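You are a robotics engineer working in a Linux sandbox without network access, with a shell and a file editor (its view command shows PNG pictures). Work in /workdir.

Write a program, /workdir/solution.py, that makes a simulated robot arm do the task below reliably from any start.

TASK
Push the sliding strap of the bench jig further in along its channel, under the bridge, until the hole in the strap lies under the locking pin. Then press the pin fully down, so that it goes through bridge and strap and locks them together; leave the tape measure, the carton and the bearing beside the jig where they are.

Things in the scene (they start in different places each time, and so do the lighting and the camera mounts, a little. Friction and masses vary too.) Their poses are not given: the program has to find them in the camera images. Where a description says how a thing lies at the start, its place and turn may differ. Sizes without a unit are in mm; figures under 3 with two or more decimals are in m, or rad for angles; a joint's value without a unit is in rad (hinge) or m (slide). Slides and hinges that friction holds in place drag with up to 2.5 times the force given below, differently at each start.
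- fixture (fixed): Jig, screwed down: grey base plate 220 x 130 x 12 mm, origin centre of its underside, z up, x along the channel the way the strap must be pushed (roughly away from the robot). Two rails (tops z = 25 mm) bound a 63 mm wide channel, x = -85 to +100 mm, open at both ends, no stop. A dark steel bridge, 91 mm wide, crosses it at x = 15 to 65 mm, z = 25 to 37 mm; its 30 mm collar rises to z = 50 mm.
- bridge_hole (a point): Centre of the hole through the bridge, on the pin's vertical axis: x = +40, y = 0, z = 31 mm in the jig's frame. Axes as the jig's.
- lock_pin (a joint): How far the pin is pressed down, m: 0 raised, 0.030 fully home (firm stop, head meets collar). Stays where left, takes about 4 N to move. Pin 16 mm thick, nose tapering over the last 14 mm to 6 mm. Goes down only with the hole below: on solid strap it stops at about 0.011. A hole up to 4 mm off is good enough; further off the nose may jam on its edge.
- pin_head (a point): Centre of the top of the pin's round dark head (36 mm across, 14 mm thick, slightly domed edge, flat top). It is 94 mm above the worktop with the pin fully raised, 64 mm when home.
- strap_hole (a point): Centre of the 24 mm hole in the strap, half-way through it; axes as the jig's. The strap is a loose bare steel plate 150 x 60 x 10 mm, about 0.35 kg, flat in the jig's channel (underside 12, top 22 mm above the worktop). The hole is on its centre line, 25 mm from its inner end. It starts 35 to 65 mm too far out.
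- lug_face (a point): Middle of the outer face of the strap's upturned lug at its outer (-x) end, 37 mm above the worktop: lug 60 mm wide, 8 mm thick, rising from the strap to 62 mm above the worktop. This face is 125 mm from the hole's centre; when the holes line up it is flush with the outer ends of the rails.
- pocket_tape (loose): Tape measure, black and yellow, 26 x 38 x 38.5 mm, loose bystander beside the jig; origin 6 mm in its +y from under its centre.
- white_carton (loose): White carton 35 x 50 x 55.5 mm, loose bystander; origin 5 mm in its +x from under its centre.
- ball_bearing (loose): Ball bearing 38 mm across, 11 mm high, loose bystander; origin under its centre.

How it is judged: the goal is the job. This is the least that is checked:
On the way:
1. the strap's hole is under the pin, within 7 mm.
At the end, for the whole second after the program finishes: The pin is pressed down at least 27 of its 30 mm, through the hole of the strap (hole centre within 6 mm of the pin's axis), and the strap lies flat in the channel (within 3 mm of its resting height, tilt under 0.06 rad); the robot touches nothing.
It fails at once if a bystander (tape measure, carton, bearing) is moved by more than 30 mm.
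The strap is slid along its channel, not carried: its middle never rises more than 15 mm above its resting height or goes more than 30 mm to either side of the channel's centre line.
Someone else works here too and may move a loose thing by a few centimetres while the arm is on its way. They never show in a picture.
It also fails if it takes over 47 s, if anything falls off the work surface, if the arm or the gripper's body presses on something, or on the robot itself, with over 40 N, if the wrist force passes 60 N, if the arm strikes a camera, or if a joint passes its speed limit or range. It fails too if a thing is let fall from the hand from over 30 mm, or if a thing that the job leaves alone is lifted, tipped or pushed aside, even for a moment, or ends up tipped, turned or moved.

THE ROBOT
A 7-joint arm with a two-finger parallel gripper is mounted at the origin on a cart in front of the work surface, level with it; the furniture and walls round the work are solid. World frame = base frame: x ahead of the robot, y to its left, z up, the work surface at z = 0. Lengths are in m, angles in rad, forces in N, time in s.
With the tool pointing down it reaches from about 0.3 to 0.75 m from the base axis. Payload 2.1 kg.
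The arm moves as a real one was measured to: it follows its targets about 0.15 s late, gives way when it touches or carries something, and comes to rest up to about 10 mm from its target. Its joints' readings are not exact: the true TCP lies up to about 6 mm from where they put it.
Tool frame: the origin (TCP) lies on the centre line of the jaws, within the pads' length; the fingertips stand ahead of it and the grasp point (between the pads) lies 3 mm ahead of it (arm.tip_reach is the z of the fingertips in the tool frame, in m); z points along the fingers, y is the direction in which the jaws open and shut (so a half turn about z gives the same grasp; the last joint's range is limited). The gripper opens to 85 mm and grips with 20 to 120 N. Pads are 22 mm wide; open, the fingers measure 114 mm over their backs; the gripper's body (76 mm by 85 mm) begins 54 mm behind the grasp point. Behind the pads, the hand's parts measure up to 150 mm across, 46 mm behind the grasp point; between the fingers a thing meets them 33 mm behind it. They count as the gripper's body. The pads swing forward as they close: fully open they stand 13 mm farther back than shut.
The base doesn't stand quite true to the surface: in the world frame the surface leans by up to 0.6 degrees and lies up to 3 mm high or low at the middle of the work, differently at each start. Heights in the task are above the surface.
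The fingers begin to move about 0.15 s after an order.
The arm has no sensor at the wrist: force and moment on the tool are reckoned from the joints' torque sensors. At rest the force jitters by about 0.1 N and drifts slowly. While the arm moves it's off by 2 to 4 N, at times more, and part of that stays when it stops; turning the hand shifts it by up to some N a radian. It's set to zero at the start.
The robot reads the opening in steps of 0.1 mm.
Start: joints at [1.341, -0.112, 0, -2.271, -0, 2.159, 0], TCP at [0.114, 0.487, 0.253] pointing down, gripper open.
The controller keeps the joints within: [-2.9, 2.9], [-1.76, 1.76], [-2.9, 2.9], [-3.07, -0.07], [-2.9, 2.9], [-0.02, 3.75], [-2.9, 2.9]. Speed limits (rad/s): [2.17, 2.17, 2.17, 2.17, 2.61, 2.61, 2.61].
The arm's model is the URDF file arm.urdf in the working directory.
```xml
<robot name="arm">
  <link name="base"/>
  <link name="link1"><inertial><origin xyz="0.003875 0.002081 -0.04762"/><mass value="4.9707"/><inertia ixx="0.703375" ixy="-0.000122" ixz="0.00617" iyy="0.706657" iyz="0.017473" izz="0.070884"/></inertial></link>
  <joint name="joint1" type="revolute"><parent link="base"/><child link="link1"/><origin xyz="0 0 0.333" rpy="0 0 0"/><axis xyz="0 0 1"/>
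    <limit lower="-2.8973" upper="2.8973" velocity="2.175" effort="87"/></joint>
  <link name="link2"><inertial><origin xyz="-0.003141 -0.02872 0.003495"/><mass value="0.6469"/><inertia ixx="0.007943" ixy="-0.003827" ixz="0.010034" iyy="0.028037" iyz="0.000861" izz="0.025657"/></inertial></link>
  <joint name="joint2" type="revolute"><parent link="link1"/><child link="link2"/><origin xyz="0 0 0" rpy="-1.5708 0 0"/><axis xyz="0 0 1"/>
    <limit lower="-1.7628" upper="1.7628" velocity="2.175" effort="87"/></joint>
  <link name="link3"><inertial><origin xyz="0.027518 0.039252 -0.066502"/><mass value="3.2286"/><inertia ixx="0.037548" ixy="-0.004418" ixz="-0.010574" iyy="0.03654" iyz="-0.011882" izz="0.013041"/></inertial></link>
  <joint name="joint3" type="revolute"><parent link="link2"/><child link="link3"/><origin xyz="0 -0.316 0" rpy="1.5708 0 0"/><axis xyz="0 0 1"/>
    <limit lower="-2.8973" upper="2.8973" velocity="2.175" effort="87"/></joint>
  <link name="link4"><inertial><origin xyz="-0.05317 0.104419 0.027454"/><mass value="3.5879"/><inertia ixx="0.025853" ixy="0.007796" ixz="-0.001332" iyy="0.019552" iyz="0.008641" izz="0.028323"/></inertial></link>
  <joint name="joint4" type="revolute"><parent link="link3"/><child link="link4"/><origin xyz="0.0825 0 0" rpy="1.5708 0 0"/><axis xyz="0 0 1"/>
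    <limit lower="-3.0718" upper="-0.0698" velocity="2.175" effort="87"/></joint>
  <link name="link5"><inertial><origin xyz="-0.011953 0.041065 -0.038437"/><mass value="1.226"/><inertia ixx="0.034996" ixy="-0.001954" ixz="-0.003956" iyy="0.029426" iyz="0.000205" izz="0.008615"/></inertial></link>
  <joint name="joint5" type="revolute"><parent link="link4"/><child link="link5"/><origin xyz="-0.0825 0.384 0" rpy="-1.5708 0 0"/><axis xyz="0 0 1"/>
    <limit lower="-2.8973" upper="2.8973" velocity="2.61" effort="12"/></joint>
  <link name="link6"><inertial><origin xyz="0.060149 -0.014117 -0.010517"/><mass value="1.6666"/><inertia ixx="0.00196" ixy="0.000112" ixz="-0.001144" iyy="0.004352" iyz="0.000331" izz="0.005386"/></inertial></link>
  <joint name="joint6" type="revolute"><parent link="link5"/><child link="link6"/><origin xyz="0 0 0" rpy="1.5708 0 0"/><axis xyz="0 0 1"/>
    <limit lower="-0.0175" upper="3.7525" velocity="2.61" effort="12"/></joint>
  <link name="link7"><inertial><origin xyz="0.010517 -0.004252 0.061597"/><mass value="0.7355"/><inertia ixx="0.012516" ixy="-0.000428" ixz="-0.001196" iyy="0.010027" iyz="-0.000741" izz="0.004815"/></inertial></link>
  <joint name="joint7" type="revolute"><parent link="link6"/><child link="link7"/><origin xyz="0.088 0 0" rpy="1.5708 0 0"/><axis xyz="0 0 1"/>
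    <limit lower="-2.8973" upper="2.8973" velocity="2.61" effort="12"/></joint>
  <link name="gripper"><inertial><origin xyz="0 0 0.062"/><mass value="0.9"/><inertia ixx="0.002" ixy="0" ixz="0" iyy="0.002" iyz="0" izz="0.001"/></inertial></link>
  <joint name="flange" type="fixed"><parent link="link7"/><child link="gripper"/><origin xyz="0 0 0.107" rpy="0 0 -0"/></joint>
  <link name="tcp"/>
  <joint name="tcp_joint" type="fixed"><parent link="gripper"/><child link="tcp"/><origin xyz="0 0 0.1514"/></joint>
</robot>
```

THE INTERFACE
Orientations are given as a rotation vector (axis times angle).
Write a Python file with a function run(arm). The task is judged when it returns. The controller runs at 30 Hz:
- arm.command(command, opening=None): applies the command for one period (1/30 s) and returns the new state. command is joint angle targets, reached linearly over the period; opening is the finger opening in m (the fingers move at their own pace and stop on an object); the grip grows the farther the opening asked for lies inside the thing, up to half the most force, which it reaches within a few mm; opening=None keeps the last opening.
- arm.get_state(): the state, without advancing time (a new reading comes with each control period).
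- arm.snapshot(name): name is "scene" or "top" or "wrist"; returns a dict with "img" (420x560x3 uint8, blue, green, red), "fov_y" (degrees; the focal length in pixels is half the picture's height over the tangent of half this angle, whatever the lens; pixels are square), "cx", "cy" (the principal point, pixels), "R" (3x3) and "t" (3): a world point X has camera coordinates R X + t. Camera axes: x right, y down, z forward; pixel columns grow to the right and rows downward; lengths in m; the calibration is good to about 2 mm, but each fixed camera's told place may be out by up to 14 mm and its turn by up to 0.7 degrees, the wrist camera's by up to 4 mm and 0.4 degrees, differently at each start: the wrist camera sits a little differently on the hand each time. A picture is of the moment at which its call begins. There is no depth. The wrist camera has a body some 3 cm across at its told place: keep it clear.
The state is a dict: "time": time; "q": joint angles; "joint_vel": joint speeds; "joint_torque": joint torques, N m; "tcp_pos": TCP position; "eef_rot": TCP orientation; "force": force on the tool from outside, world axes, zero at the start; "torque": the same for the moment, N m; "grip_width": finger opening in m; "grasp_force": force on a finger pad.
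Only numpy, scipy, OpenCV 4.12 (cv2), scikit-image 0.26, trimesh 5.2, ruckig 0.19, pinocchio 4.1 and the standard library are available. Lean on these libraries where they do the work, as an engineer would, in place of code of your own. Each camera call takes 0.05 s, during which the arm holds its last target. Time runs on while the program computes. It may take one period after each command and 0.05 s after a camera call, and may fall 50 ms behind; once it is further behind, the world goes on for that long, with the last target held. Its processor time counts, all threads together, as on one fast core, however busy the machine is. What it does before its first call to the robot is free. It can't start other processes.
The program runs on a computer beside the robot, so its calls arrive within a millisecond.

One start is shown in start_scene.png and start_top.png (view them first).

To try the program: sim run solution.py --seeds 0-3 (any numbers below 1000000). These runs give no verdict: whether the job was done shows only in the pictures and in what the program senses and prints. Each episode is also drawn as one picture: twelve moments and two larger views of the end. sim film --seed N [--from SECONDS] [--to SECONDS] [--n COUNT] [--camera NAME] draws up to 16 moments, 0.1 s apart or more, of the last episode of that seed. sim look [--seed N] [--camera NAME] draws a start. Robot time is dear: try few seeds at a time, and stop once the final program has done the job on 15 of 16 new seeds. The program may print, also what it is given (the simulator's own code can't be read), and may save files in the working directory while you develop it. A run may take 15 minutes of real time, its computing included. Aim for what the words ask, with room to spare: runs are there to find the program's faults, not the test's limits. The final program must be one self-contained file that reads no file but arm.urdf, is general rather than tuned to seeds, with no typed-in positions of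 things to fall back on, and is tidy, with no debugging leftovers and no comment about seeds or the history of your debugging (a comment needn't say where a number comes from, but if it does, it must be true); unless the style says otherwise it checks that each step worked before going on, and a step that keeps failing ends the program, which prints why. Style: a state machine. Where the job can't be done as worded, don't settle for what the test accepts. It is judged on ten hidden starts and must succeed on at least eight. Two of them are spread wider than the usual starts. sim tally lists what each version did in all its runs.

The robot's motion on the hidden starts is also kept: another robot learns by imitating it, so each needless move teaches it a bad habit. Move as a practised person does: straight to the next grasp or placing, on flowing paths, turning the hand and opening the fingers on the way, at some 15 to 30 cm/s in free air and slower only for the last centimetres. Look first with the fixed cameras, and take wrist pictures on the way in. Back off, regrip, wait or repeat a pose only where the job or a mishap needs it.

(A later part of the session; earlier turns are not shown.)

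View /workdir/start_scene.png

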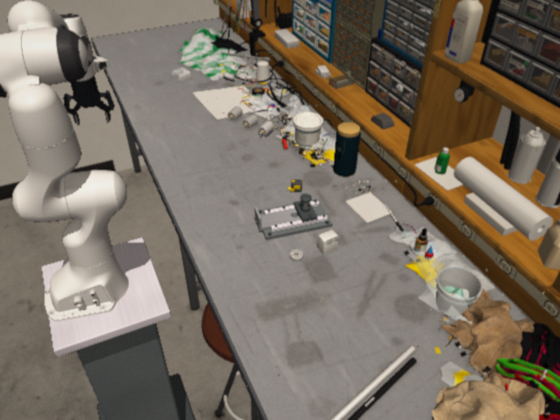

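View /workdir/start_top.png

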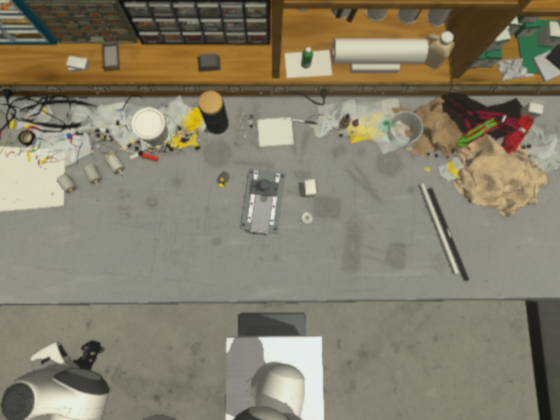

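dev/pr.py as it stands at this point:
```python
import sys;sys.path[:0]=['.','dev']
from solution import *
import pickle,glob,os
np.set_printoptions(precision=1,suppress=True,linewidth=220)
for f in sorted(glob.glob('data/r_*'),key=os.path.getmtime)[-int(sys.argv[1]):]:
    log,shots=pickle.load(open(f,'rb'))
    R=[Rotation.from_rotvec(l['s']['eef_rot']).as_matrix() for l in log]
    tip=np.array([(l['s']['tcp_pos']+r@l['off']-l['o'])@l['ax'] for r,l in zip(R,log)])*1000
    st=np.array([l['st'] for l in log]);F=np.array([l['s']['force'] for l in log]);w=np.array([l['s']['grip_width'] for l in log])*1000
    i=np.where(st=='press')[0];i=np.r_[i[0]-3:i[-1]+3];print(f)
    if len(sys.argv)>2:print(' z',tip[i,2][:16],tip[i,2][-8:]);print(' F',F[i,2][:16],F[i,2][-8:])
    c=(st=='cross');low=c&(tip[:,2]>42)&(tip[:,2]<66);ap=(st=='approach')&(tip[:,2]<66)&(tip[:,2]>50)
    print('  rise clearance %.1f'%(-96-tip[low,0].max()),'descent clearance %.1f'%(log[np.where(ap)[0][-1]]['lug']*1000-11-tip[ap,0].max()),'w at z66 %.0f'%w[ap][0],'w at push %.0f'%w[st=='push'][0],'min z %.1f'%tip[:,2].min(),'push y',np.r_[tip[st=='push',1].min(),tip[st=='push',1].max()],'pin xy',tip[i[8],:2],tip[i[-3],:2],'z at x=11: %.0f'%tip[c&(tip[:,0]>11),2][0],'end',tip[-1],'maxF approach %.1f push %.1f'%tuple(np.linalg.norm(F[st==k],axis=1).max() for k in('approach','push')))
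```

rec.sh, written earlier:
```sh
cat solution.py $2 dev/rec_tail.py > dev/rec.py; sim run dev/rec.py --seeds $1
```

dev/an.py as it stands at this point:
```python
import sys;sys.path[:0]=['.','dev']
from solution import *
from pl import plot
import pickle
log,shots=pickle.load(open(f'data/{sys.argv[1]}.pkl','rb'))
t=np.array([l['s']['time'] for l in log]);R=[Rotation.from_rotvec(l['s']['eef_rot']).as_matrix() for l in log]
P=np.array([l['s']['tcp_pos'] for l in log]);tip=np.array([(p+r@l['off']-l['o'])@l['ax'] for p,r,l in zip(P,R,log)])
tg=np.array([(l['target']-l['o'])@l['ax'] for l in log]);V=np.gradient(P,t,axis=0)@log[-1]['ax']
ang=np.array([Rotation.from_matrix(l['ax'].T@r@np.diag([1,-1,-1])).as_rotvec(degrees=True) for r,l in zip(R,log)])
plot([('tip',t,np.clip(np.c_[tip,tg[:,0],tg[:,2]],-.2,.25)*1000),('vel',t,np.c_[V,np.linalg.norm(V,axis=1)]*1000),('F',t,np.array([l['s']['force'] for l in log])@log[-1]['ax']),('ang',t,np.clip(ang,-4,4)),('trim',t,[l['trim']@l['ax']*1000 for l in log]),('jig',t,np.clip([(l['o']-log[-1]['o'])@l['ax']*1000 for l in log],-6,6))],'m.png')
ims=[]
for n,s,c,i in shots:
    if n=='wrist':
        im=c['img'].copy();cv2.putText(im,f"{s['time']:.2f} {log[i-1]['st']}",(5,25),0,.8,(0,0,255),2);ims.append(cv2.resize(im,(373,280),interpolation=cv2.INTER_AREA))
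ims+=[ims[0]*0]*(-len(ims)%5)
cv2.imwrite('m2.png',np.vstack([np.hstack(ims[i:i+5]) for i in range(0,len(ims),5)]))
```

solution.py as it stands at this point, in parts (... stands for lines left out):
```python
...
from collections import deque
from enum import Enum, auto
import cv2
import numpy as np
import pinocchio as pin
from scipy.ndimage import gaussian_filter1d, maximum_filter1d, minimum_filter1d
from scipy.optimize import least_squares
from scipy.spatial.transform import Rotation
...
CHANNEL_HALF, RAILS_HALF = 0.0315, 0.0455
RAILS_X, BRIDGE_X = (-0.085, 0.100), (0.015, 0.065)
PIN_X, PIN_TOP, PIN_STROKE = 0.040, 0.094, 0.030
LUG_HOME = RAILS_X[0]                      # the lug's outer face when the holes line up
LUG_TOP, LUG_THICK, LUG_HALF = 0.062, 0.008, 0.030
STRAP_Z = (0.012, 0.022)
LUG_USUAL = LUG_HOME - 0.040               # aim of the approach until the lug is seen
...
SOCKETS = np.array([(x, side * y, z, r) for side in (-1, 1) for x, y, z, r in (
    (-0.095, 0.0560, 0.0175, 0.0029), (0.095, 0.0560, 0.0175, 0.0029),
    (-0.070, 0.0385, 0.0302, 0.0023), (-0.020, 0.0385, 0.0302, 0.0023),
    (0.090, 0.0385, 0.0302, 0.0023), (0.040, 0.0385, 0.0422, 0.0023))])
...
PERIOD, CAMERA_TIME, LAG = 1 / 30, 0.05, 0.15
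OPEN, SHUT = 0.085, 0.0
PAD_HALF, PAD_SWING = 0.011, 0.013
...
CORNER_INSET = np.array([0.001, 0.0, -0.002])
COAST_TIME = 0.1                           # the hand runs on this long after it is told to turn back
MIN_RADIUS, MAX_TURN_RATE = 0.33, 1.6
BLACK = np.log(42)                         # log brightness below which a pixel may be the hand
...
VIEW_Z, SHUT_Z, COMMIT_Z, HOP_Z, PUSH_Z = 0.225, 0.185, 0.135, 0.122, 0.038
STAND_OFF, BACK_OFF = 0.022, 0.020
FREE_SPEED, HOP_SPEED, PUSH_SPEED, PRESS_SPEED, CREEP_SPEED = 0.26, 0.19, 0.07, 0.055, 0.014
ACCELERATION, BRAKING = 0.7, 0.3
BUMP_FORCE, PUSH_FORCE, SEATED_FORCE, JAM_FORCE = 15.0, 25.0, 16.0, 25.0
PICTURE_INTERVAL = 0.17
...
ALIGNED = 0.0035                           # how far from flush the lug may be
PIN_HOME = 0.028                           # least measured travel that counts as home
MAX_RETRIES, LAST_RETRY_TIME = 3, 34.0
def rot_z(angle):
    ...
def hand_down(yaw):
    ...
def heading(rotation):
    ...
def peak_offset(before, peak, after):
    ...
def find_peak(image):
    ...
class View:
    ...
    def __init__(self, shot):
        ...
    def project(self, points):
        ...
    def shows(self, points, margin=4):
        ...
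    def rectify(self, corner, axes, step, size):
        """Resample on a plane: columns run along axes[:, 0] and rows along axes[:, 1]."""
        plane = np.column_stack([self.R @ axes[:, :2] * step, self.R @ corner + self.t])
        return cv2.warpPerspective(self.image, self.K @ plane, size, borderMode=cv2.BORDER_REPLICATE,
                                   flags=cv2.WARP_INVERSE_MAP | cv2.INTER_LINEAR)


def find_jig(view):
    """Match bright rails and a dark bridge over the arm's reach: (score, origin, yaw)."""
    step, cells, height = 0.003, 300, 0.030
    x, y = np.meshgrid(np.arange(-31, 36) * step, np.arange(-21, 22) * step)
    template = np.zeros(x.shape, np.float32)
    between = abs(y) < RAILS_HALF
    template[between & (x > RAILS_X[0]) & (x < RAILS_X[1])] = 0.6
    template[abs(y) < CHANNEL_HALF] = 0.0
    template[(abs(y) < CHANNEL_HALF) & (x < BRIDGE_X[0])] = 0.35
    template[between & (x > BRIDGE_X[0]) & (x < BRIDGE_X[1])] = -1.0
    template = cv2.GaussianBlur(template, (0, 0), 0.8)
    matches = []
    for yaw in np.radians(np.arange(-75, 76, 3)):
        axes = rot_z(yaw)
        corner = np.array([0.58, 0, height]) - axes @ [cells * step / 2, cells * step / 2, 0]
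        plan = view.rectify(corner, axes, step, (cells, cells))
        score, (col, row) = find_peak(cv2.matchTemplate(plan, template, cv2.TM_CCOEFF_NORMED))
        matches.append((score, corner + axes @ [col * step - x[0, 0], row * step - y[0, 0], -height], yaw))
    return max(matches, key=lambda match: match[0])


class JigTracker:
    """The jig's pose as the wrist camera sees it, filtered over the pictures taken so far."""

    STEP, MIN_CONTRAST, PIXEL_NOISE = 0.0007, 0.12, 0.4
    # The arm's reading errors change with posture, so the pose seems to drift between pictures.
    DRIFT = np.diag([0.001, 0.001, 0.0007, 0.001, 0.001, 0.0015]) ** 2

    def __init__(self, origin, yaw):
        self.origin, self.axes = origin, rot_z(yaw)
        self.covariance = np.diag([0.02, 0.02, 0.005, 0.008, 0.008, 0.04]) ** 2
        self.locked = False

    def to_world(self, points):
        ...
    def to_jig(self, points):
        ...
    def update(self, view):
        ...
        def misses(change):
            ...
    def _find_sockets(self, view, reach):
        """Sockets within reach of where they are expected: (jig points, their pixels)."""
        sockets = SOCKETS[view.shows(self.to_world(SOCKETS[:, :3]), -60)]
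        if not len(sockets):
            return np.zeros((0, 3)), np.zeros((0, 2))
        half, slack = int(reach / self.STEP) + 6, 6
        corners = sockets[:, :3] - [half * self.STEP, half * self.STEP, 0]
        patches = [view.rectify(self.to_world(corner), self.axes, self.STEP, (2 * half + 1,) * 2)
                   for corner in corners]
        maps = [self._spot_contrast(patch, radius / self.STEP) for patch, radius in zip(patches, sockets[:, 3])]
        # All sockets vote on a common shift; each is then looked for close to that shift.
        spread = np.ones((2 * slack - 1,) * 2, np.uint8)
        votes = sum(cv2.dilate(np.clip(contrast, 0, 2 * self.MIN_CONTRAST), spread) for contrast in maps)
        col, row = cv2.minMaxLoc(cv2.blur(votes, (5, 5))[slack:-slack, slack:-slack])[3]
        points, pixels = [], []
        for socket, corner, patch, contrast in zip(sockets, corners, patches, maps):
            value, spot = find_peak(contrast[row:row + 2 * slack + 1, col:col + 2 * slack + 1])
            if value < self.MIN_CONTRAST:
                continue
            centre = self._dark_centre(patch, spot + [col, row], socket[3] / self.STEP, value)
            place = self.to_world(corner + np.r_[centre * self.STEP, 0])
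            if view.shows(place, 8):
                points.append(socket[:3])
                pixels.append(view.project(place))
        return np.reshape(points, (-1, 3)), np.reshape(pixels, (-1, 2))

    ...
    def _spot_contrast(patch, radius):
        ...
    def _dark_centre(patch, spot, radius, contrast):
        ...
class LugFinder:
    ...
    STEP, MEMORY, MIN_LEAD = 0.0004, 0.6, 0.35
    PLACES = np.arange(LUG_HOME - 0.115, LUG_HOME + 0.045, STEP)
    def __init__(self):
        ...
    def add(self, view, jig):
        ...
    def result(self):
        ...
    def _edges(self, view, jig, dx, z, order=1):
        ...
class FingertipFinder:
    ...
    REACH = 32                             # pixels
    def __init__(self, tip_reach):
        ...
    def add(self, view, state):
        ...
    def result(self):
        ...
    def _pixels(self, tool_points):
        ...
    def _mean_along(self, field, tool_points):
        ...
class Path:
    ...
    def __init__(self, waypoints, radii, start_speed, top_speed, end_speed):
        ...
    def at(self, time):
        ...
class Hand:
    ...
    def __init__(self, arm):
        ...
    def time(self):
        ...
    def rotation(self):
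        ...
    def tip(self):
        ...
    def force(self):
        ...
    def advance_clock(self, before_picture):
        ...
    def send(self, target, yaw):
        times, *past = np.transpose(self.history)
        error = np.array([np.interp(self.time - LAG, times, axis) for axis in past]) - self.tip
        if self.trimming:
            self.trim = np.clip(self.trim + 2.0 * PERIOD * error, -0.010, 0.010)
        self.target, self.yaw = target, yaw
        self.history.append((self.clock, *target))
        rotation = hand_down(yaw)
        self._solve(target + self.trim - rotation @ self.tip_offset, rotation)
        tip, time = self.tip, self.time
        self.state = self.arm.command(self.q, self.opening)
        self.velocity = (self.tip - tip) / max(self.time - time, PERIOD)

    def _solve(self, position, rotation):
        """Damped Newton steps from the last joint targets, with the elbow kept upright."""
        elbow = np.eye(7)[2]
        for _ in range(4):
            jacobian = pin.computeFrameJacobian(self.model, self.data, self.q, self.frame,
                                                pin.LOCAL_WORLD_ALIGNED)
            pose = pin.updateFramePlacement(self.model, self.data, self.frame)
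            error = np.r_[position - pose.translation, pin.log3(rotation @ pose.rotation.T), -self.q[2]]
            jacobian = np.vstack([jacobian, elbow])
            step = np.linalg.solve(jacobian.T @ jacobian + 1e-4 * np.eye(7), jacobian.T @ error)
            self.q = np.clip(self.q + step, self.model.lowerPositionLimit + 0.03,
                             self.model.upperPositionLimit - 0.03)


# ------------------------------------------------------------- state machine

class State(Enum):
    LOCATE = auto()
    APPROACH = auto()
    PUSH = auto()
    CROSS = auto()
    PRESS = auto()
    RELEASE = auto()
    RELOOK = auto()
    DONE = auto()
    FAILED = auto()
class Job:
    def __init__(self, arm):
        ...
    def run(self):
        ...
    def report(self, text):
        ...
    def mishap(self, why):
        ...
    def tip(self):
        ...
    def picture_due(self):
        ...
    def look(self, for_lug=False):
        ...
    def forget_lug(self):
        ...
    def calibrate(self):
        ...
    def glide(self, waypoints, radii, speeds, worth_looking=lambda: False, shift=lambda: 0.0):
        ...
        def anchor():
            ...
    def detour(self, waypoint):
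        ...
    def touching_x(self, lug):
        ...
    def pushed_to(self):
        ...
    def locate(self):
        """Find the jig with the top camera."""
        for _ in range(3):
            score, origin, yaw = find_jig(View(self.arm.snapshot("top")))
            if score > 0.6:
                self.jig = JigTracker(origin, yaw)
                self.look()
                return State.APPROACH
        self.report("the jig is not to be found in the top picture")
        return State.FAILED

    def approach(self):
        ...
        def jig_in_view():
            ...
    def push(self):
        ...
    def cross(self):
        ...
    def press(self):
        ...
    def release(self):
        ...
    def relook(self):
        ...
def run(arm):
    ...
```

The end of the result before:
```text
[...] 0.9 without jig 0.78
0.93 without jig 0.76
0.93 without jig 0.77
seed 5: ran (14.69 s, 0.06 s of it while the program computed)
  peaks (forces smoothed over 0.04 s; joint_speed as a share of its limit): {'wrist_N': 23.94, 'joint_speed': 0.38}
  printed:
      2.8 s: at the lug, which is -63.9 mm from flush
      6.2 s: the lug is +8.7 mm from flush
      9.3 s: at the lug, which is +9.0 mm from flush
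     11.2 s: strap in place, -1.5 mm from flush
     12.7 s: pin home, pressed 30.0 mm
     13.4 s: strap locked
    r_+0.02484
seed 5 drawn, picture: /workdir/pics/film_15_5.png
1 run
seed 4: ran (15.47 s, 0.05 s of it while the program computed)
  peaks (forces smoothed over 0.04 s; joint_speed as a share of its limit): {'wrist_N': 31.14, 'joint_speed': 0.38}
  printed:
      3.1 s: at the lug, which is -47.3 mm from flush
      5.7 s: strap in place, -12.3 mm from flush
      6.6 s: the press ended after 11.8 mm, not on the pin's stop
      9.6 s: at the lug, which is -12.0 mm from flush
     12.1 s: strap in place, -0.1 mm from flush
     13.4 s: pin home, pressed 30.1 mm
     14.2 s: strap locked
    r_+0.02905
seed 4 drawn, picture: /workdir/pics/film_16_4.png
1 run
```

```bash
cd /workdir; python - <<'E'
s=open('solution.py').read()
def rep(a,b):
    global s
    assert s.count(a)==1,a
    s=s.replace(a,b)
rep("""        rotation = hand_down(yaw)
        self._solve(target + self.trim - rotation @ self.tip_offset, rotation)
""","""        rotation = hand_down(yaw)
        change = self._solve(target + self.trim - rotation @ self.tip_offset, rotation) - self.q
        allowed = 0.75 * self.model.velocityLimit * max(self.clock - times[-1], PERIOD)
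        self.q = self.q + change / max(1.0, (abs(change) / allowed).max())
""")
i=s.index("        elbow = np.eye(7)[2]");j=s.index("# ------------------------------------------------------------- state")
s=s[:i]+'''        model, q, elbow = self.model, self.q, np.eye(7)[2]
        for _ in range(4):
            jacobian = pin.computeFrameJacobian(model, self.data, q, self.frame, pin.LOCAL_WORLD_ALIGNED)
            pose = pin.updateFramePlacement(model, self.data, self.frame)
            error = np.r_[position - pose.translation, pin.log3(rotation @ pose.rotation.T), -q[2]]
            jacobian = np.vstack([jacobian, elbow])
            step = np.linalg.solve(jacobian.T @ jacobian + 1e-4 * np.eye(7), jacobian.T @ error)
            q = np.clip(q + step, model.lowerPositionLimit + 0.03, model.upperPositionLimit - 0.03)
        return q


'''+s[j:]
open('solution.py','w').write(s)
E
cat > dev/fp.py <<'E'
import sys;sys.path[:0]=['.','dev']
from solution import *
import pickle,glob,time
np.set_printoptions(precision=3,suppress=True)
for fn in glob.glob('data/r_*'):
    log,shots=pickle.load(open(fn,'rb'));v=View(shots[0][2]);t=time.time();s,o,a=find_jig(v);t=time.time()-t;u=v.project(o)
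    m=np.zeros(v.image.shape,np.uint8);cv2.circle(m,np.int32(u),42,1,-1);v.image=np.log(cv2.inpaint(np.uint8(np.exp(v.image)-10),m,3,cv2.INPAINT_TELEA).astype(np.float32)+10)
    r=find_jig(v);print(round(s,2),(log[-1]['o']-o)*1000,round(np.degrees(a-heading(log[-1]['ax'])),1),f'{t:.2f}s without jig',round(r[0],2),r[1],round(np.degrees(r[2])))
E
python dev/fp.py
```

```text
0.93 [-0.828 -4.029  6.152] -3.6 0.09s without jig 0.75 [0.865 0.219 0.   ] -33
0.93 [ 4.201 -4.853  6.21 ] -0.8 0.10s without jig 0.77 [0.618 0.335 0.   ] -15
0.9 [6.874 1.34  6.59 ] -0.2 0.09s without jig 0.75 [0.871 0.155 0.   ] 60
0.92 [16.55  -7.799  1.911] -1.5 0.10s without jig 0.78 [ 0.957 -0.349  0.   ] 6
0.89 [-6.298 -8.129  0.713] -1.7 0.12s without jig 0.76 [0.871 0.227 0.   ] -36
0.9 [ 20.666 -20.736   2.724] -0.1 0.09s without jig 0.78 [0.855 0.175 0.   ] 57
0.93 [5.19  1.818 0.281] -0.9 0.10s without jig 0.76 [0.852 0.219 0.   ] -30
0.93 [5.814 7.154 1.634] -3.1 0.10s without jig 0.77 [0.872 0.146 0.   ] 57
```

```bash
cd /workdir; python - <<'E'
s=open('solution.py').read()
i=s.index("def find_jig");j=s.index("class JigTracker")
s=s[:i]+'''def find_jig(view):
    """Match bright rails, screws and a dark bridge over the arm's reach: (score, origin, yaw)."""
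    step, cells, height = 0.003, 300, 0.028

    def detail(image):
        return image - cv2.blur(image, (11, 11))

    x, y = np.meshgrid(np.arange(-34, 39) * step, np.arange(-23, 24) * step)
    template = np.zeros(x.shape, np.float32)
    between = abs(y) < RAILS_HALF
    template[between & (x > RAILS_X[0]) & (x < RAILS_X[1])] = 0.6
    template[abs(y) < CHANNEL_HALF] = 0.0
    template[(abs(y) < CHANNEL_HALF) & (x < BRIDGE_X[0])] = 0.3
    template[between & (x > BRIDGE_X[0]) & (x < BRIDGE_X[1])] = -0.8
    for screw_x, screw_y, _, radius in SOCKETS:
        template[np.hypot(x - screw_x, y - screw_y) < 2 * radius] = -0.8
    template = detail(cv2.GaussianBlur(template, (0, 0), 1.0))
    matches = []
    for yaw in np.radians(np.arange(-75, 76, 3)):
        axes = rot_z(yaw)
        corner = np.array([0.58, 0, height]) - axes @ [cells * step / 2, cells * step / 2, 0]
        plan = detail(view.rectify(corner, axes, step, (cells, cells)))
        score, (col, row) = find_peak(cv2.matchTemplate(plan, template, cv2.TM_CCOEFF_NORMED))
        matches.append((score, corner + axes @ [col * step - x[0, 0], row * step - y[0, 0], -height], yaw))
    return max(matches, key=lambda match: match[0])


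'''+s[j:]
open('solution.py','w').write(s)
E
python dev/fp.py
```

```text
0.72 [-0.563 -3.831  6.152] -3.6 0.10s without jig 0.33 [ 0.245 -0.289  0.   ] 0
0.71 [ 3.502 -4.743  6.21 ] -0.8 0.09s without jig 0.35 [ 0.751 -0.036  0.   ] 6
0.68 [5.779 1.373 6.59 ] -0.2 0.09s without jig 0.36 [ 0.745 -0.012  0.   ] 6
0.76 [16.177 -7.446  1.911] -1.5 0.10s without jig 0.31 [ 0.733 -0.044  0.   ] 12
0.65 [-5.322 -8.497  0.713] -1.7 0.10s without jig 0.33 [ 0.252 -0.317  0.   ] 3
0.67 [ 20.172 -21.205   2.724] -0.1 0.10s without jig 0.31 [ 0.233 -0.348  0.   ] -3
0.78 [4.442 1.711 0.281] -0.9 0.09s without jig 0.34 [ 0.74  -0.035  0.   ] 3
0.75 [5.072 8.42  1.634] -0.1 0.10s without jig 0.37 [ 0.746 -0.049  0.   ] 6
```

```bash
cd /workdir; python - <<'E'
s=open('solution.py').read()
def rep(a,b):
    global s
    assert s.count(a)==1,a
    s=s.replace(a,b)
rep("if score > 0.6:","if score > MIN_MATCH:")
rep("# Checks.\n","# Checks.\nMIN_MATCH = 0.45                           # least correlation that counts as the jig\n")
rep("        half, slack = int(reach / self.STEP) + 6, 6\n","        slack = 6 if self.locked else 9    # cells by which a socket may miss the common shift\n        half = int(reach / self.STEP) + slack\n")
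open('solution.py','w').write(s)
E
bash rec.sh 100-103; python dev/pr.py 4; python dev/lug.py 4 v; python dev/an.py $(basename $(ls -t data/r_* | head -1) .pkl)
```

View /workdir/m.png

```text
seed 100: ran (9.19 s, 0.06 s of it while the program computed)
  peaks (forces smoothed over 0.04 s; joint_speed as a share of its limit): {'wrist_N': 22.22, 'joint_speed': 0.33}
  printed:
      2.9 s: at the lug, which is -35.1 mm from flush
      5.8 s: strap in place, -0.8 mm from flush
      7.2 s: pin home, pressed 29.9 mm
      7.9 s: strap locked
    r_-0.03146
seed 101: ran (10.02 s, 0.06 s of it while the program computed)
  peaks (forces smoothed over 0.04 s; joint_speed as a share of its limit): {'wrist_N': 26.67, 'joint_speed': 0.38}
  printed:
      3.3 s: at the lug, which is -55.6 mm from flush
      6.5 s: strap in place, -0.2 mm from flush
      8.0 s: pin home, pressed 29.9 mm
      8.7 s: strap locked
    r_-0.01271
seed 102: ran (9.65 s, 0.05 s of it while the program computed)
  peaks (forces smoothed over 0.04 s; joint_speed as a share of its limit): {'wrist_N': 22.38, 'joint_speed': 0.38}
  printed:
      3.2 s: at the lug, which is -44.0 mm from flush
      6.2 s: strap in place, -0.5 mm from flush
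      7.6 s: pin home, pressed 29.7 mm
      8.3 s: strap locked
    r_+0.05551
seed 103: ran (10.27 s, 0.07 s of it while the program computed)
  peaks (forces smoothed over 0.04 s; joint_speed as a share of its limit): {'wrist_N': 22.47, 'joint_speed': 0.38}
  printed:
      4.0 s: at the lug, which is -38.6 mm from flush
      6.9 s: strap in place, -0.6 mm from flush
      8.2 s: pin home, pressed 30.0 mm
      9.0 s: strap locked
    r_+0.02171
seed 100 drawn, picture: /workdir/pics/film_20_100.png
seed 101 drawn, picture: /workdir/pics/film_20_101.png
seed 102 drawn, picture: /workdir/pics/film_20_102.png
seed 103 drawn, picture: /workdir/pics/film_20_103.png
4 run
data/r_+0.05551.pkl
  rise clearance 9.6 descent clearance 21.3 w at z66 25 w at push 0 min z 32.9 push y [0.2 1.4] pin xy [39.  1.] [38.5  0.9] z at x=11: 120 end [47.7  1.8 97. ] maxF approach 3.9 push 2.8
data/r_-0.01271.pkl
  rise clearance 9.9 descent clearance 21.5 w at z66 30 w at push 0 min z 33.3 push y [-1.4 -0.5] pin xy [39.   3.1] [38.6  3.5] z at x=11: 120 end [48.2  2.  95. ] maxF approach 5.1 push 3.2
data/r_+0.02171.pkl
  rise clearance 10.5 descent clearance 19.6 w at z66 30 w at push 0 min z 34.1 push y [-2.9 -0.9] pin xy [38.   2.5] [38.2  2.5] z at x=11: 122 end [46.  -4.4 97. ] maxF approach 4.9 push 3.9
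data/r_-0.03146.pkl
  rise clearance 11.0 descent clearance 25.1 w at z66 41 w at push 4 min z 34.2 push y [-0.4  4.4] pin xy [39.2  0. ] [38.8  0.1] z at x=11: 120 end [46.5  4.2 97.1] maxF approach 6.0 push 6.6
data/r_+0.05551.pkl 0.67 [612.2  43.5   0. ] -12 off [ 0.2 -0.1  3.8] coarse err [-10.8 -12.4  -3.2]
  2.13 approach n=4 True tip [-231.6   64.4  226.3] w=85 -43.9 None  [-43.8 1.88 lead 0.64] [-43.8 1.88 lead 0.64]
  2.35 approach n=4 True tip [-190.    34.7  203.7] w=85 -44.0 None  [-44.2 1.82 lead 0.63] [-43.8 2.93 lead 1.20]
  2.57 approach n=4 True tip [-165.5    8.7  156.7] w=85 -44.0 None  [-43.8 1.90 lead 0.76] [-43.8 3.66 lead 1.52]
  2.78 approach n=2 True tip [-160.4    0.6  106.7] w=63 -44.0 None  [-43.8 1.90 lead 0.85] [-43.8 4.10 lead 1.76]
  5.77 cross    n=4 True tip [-71.1  -0.2 135.2] w=0 0.4   [0.2 1.92 lead 0.70] [0.2 1.92 lead 0.70]
  5.98 cross    n=5 True tip [-26.5   1.  125.7] w=0 -0.2   [-0.6 1.41 lead 0.54] [-0.2 2.38 lead 1.04]
  6.20 cross    n=6 True tip [ 15.6   2.2 120.4] w=0 -0.5   [-0.6 1.58 lead 0.73] [-0.6 2.96 lead 1.59]
data/r_-0.01271.pkl 0.72 [586.1  36.2   0. ] 6 off [ 3.7 -0.9 -0.9] coarse err [7.5 1.  1.4]
  2.21 approach n=5 True tip [-220.7   84.6  227.4] w=85 -55.7 None  [-55.8 1.65 lead 0.38] [-55.8 1.65 lead 0.38]
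  2.42 approach n=6 True tip [-193.5   38.5  213.8] w=85 -55.7 (array([-0.8, -0.1]), 0.035)  [-55.8 1.83 lead 0.41] [-55.8 2.82 lead 0.66]
  2.64 approach n=6 True tip [-176.1    7.8  172.7] w=85 -55.7 None  [-55.8 2.00 lead 0.49] [-55.8 3.69 lead 1.08]
  2.86 approach n=3 True tip [-173.1   -3.   116.8] w=73 -55.6 None  [-55.4 2.05 lead 0.89] [-55.4 4.21 lead 1.61]
  6.04 cross    n=6 True tip [-71.6   3.  137. ] w=0 -0.1   [-0.2 2.10 lead 0.78] [-0.2 2.10 lead 0.78]
  6.26 cross    n=7 True tip [-27.2   3.7 126.6] w=0 -0.2   [-0.2 1.23 lead 0.27] [-0.2 2.49 lead 0.75]
  6.47 cross    n=9 True tip [ 15.4   3.3 120.6] w=0 -0.2   [-0.2 1.53 lead 0.65] [-0.2 3.03 lead 1.68]
data/r_+0.02171.pkl 0.78 [ 578.4 -126.6    0. ] 21 off [ 3.5 -2.4  0.7] coarse err [  4.4 -27.   -0.3]
  2.77 approach n=4 True tip [-151.7  167.6  227.1] w=85 -38.8 (array([ 0.9, -2.4]), 0.019)  [-38.6 2.07 lead 0.99] [-38.6 2.07 lead 0.99]
  2.98 approach n=7 True tip [-149.3  108.3  222.6] w=85 -38.8 (array([-1. ,  0.1]), 0.037)  [-38.6 2.16 lead 1.02] [-38.6 3.40 lead 1.73]
  3.20 approach n=6 True tip [-152.1   43.9  200.6] w=85 -38.7 (array([-1.2,  0.3]), 0.034)  [-38.6 2.17 lead 1.02] [-38.6 4.21 lead 2.28]
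  3.42 approach n=6 True tip [-154.     8.1  148.7] w=85 -38.7 None  [-38.6 2.07 lead 0.83] [-38.6 4.59 lead 2.31]
  3.63 approach n=2 True tip [-156.9   -2.5   95. ] w=59 -38.6 None  [-38.6 1.93 lead 0.69] [-38.6 4.69 lead 2.09]
  6.35 cross    n=5 True tip [-70.8   9.8 132.7] w=0 -0.2   [-0.2 2.24 lead 1.01] [-0.2 2.24 lead 1.01]
  6.57 cross    n=7 True tip [-28.3  11.1 126.3] w=0 -0.6   [-1.0 1.42 lead 0.07] [-0.6 2.45 lead 0.49]
  6.78 cross    n=8 True tip [ 12.2   6.2 121.2] w=0 -0.6   [-0.6 1.59 lead 0.76] [-0.6 3.05 lead 1.35]
data/r_-0.03146.pkl 0.65 [590.6  95.    0. ] -27 off [ 4.4 -0.3  0.1] coarse err [13.7 16.2  1.4]
  2.19 approach n=6 True tip [-186.5  -19.1  185. ] w=85 -35.0 None  [-35.0 2.15 lead 0.75] [-35.0 2.15 lead 0.75]
  2.41 approach n=1 False tip [-167.4  -20.5  130.1] w=85 -37.6 None  [-37.8 2.07 lead 0.73] [-37.4 2.46 lead 0.65]
  2.62 approach n=2 True tip [-161.9  -11.4   84.3] w=59 -35.1 None  [-35.0 2.12 lead 0.71] [-35.0 3.18 lead 1.13]
  5.24 cross    n=2 True tip [-75.3  -5.3 133.1] w=0 None   [-22.6 1.37 lead 0.10] [-22.6 1.37 lead 0.10]
  5.46 cross    n=5 True tip [-32.3  -5.4 128. ] w=0 None   [-1.0 1.46 lead 0.06] [-1.0 2.22 lead 0.31]
  5.67 cross    n=6 True tip [ 10.7  -1.  122.1] w=0 -0.8   [-0.6 1.29 lead 0.33] [-0.6 2.57 lead 0.73]
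```

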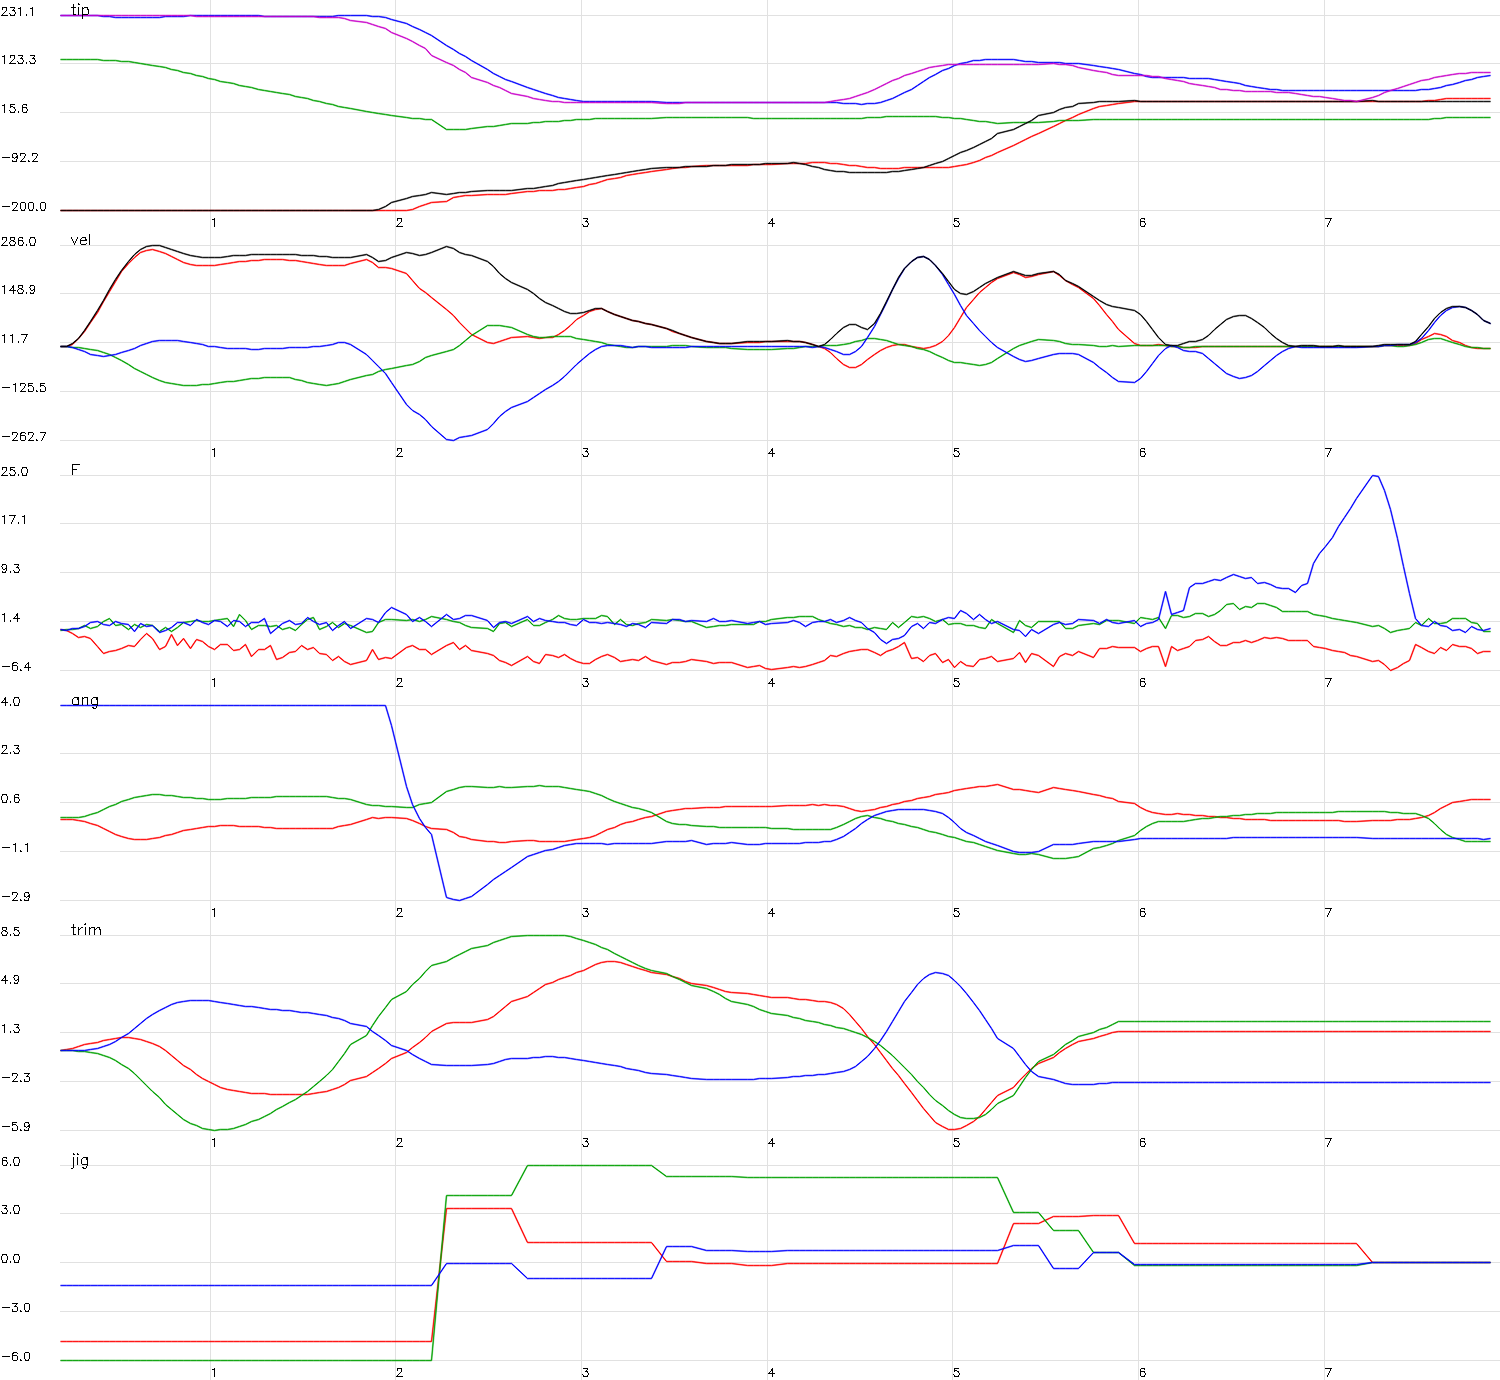

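```bash
cd /workdir; cat > dev/sk.py <<'E'
import sys;sys.path[:0]=['.','dev']
from solution import *
import pickle
log,shots=pickle.load(open(f'data/{sys.argv[1]}.pkl','rb'));sc,o,a=find_jig(View(shots[0][2]));j=JigTracker(o,a);T=[]
for n,s,c,i in shots[2:]:
    v=View(c);P,U=j._find_sockets(v,.007 if j.locked else .05);ok=j.update(v);im=(255*(c['img']/255)**.6).astype(np.uint8)
    for u in U:cv2.circle(im,np.int32(u),9,(0,0,255))
    cv2.putText(im,f"{s['time']:.2f} {ok} {len(U)}",(5,25),0,.8,(0,0,255),2);T.append(im[:,60:500])
T+=[T[0]*0]*(-len(T)%4)
cv2.imwrite('m.png',np.vstack([np.hstack(T[i:i+4]) for i in range(0,len(T),4)]))
E
python dev/sk.py r_-0.03146
```

View /workdir/m.png

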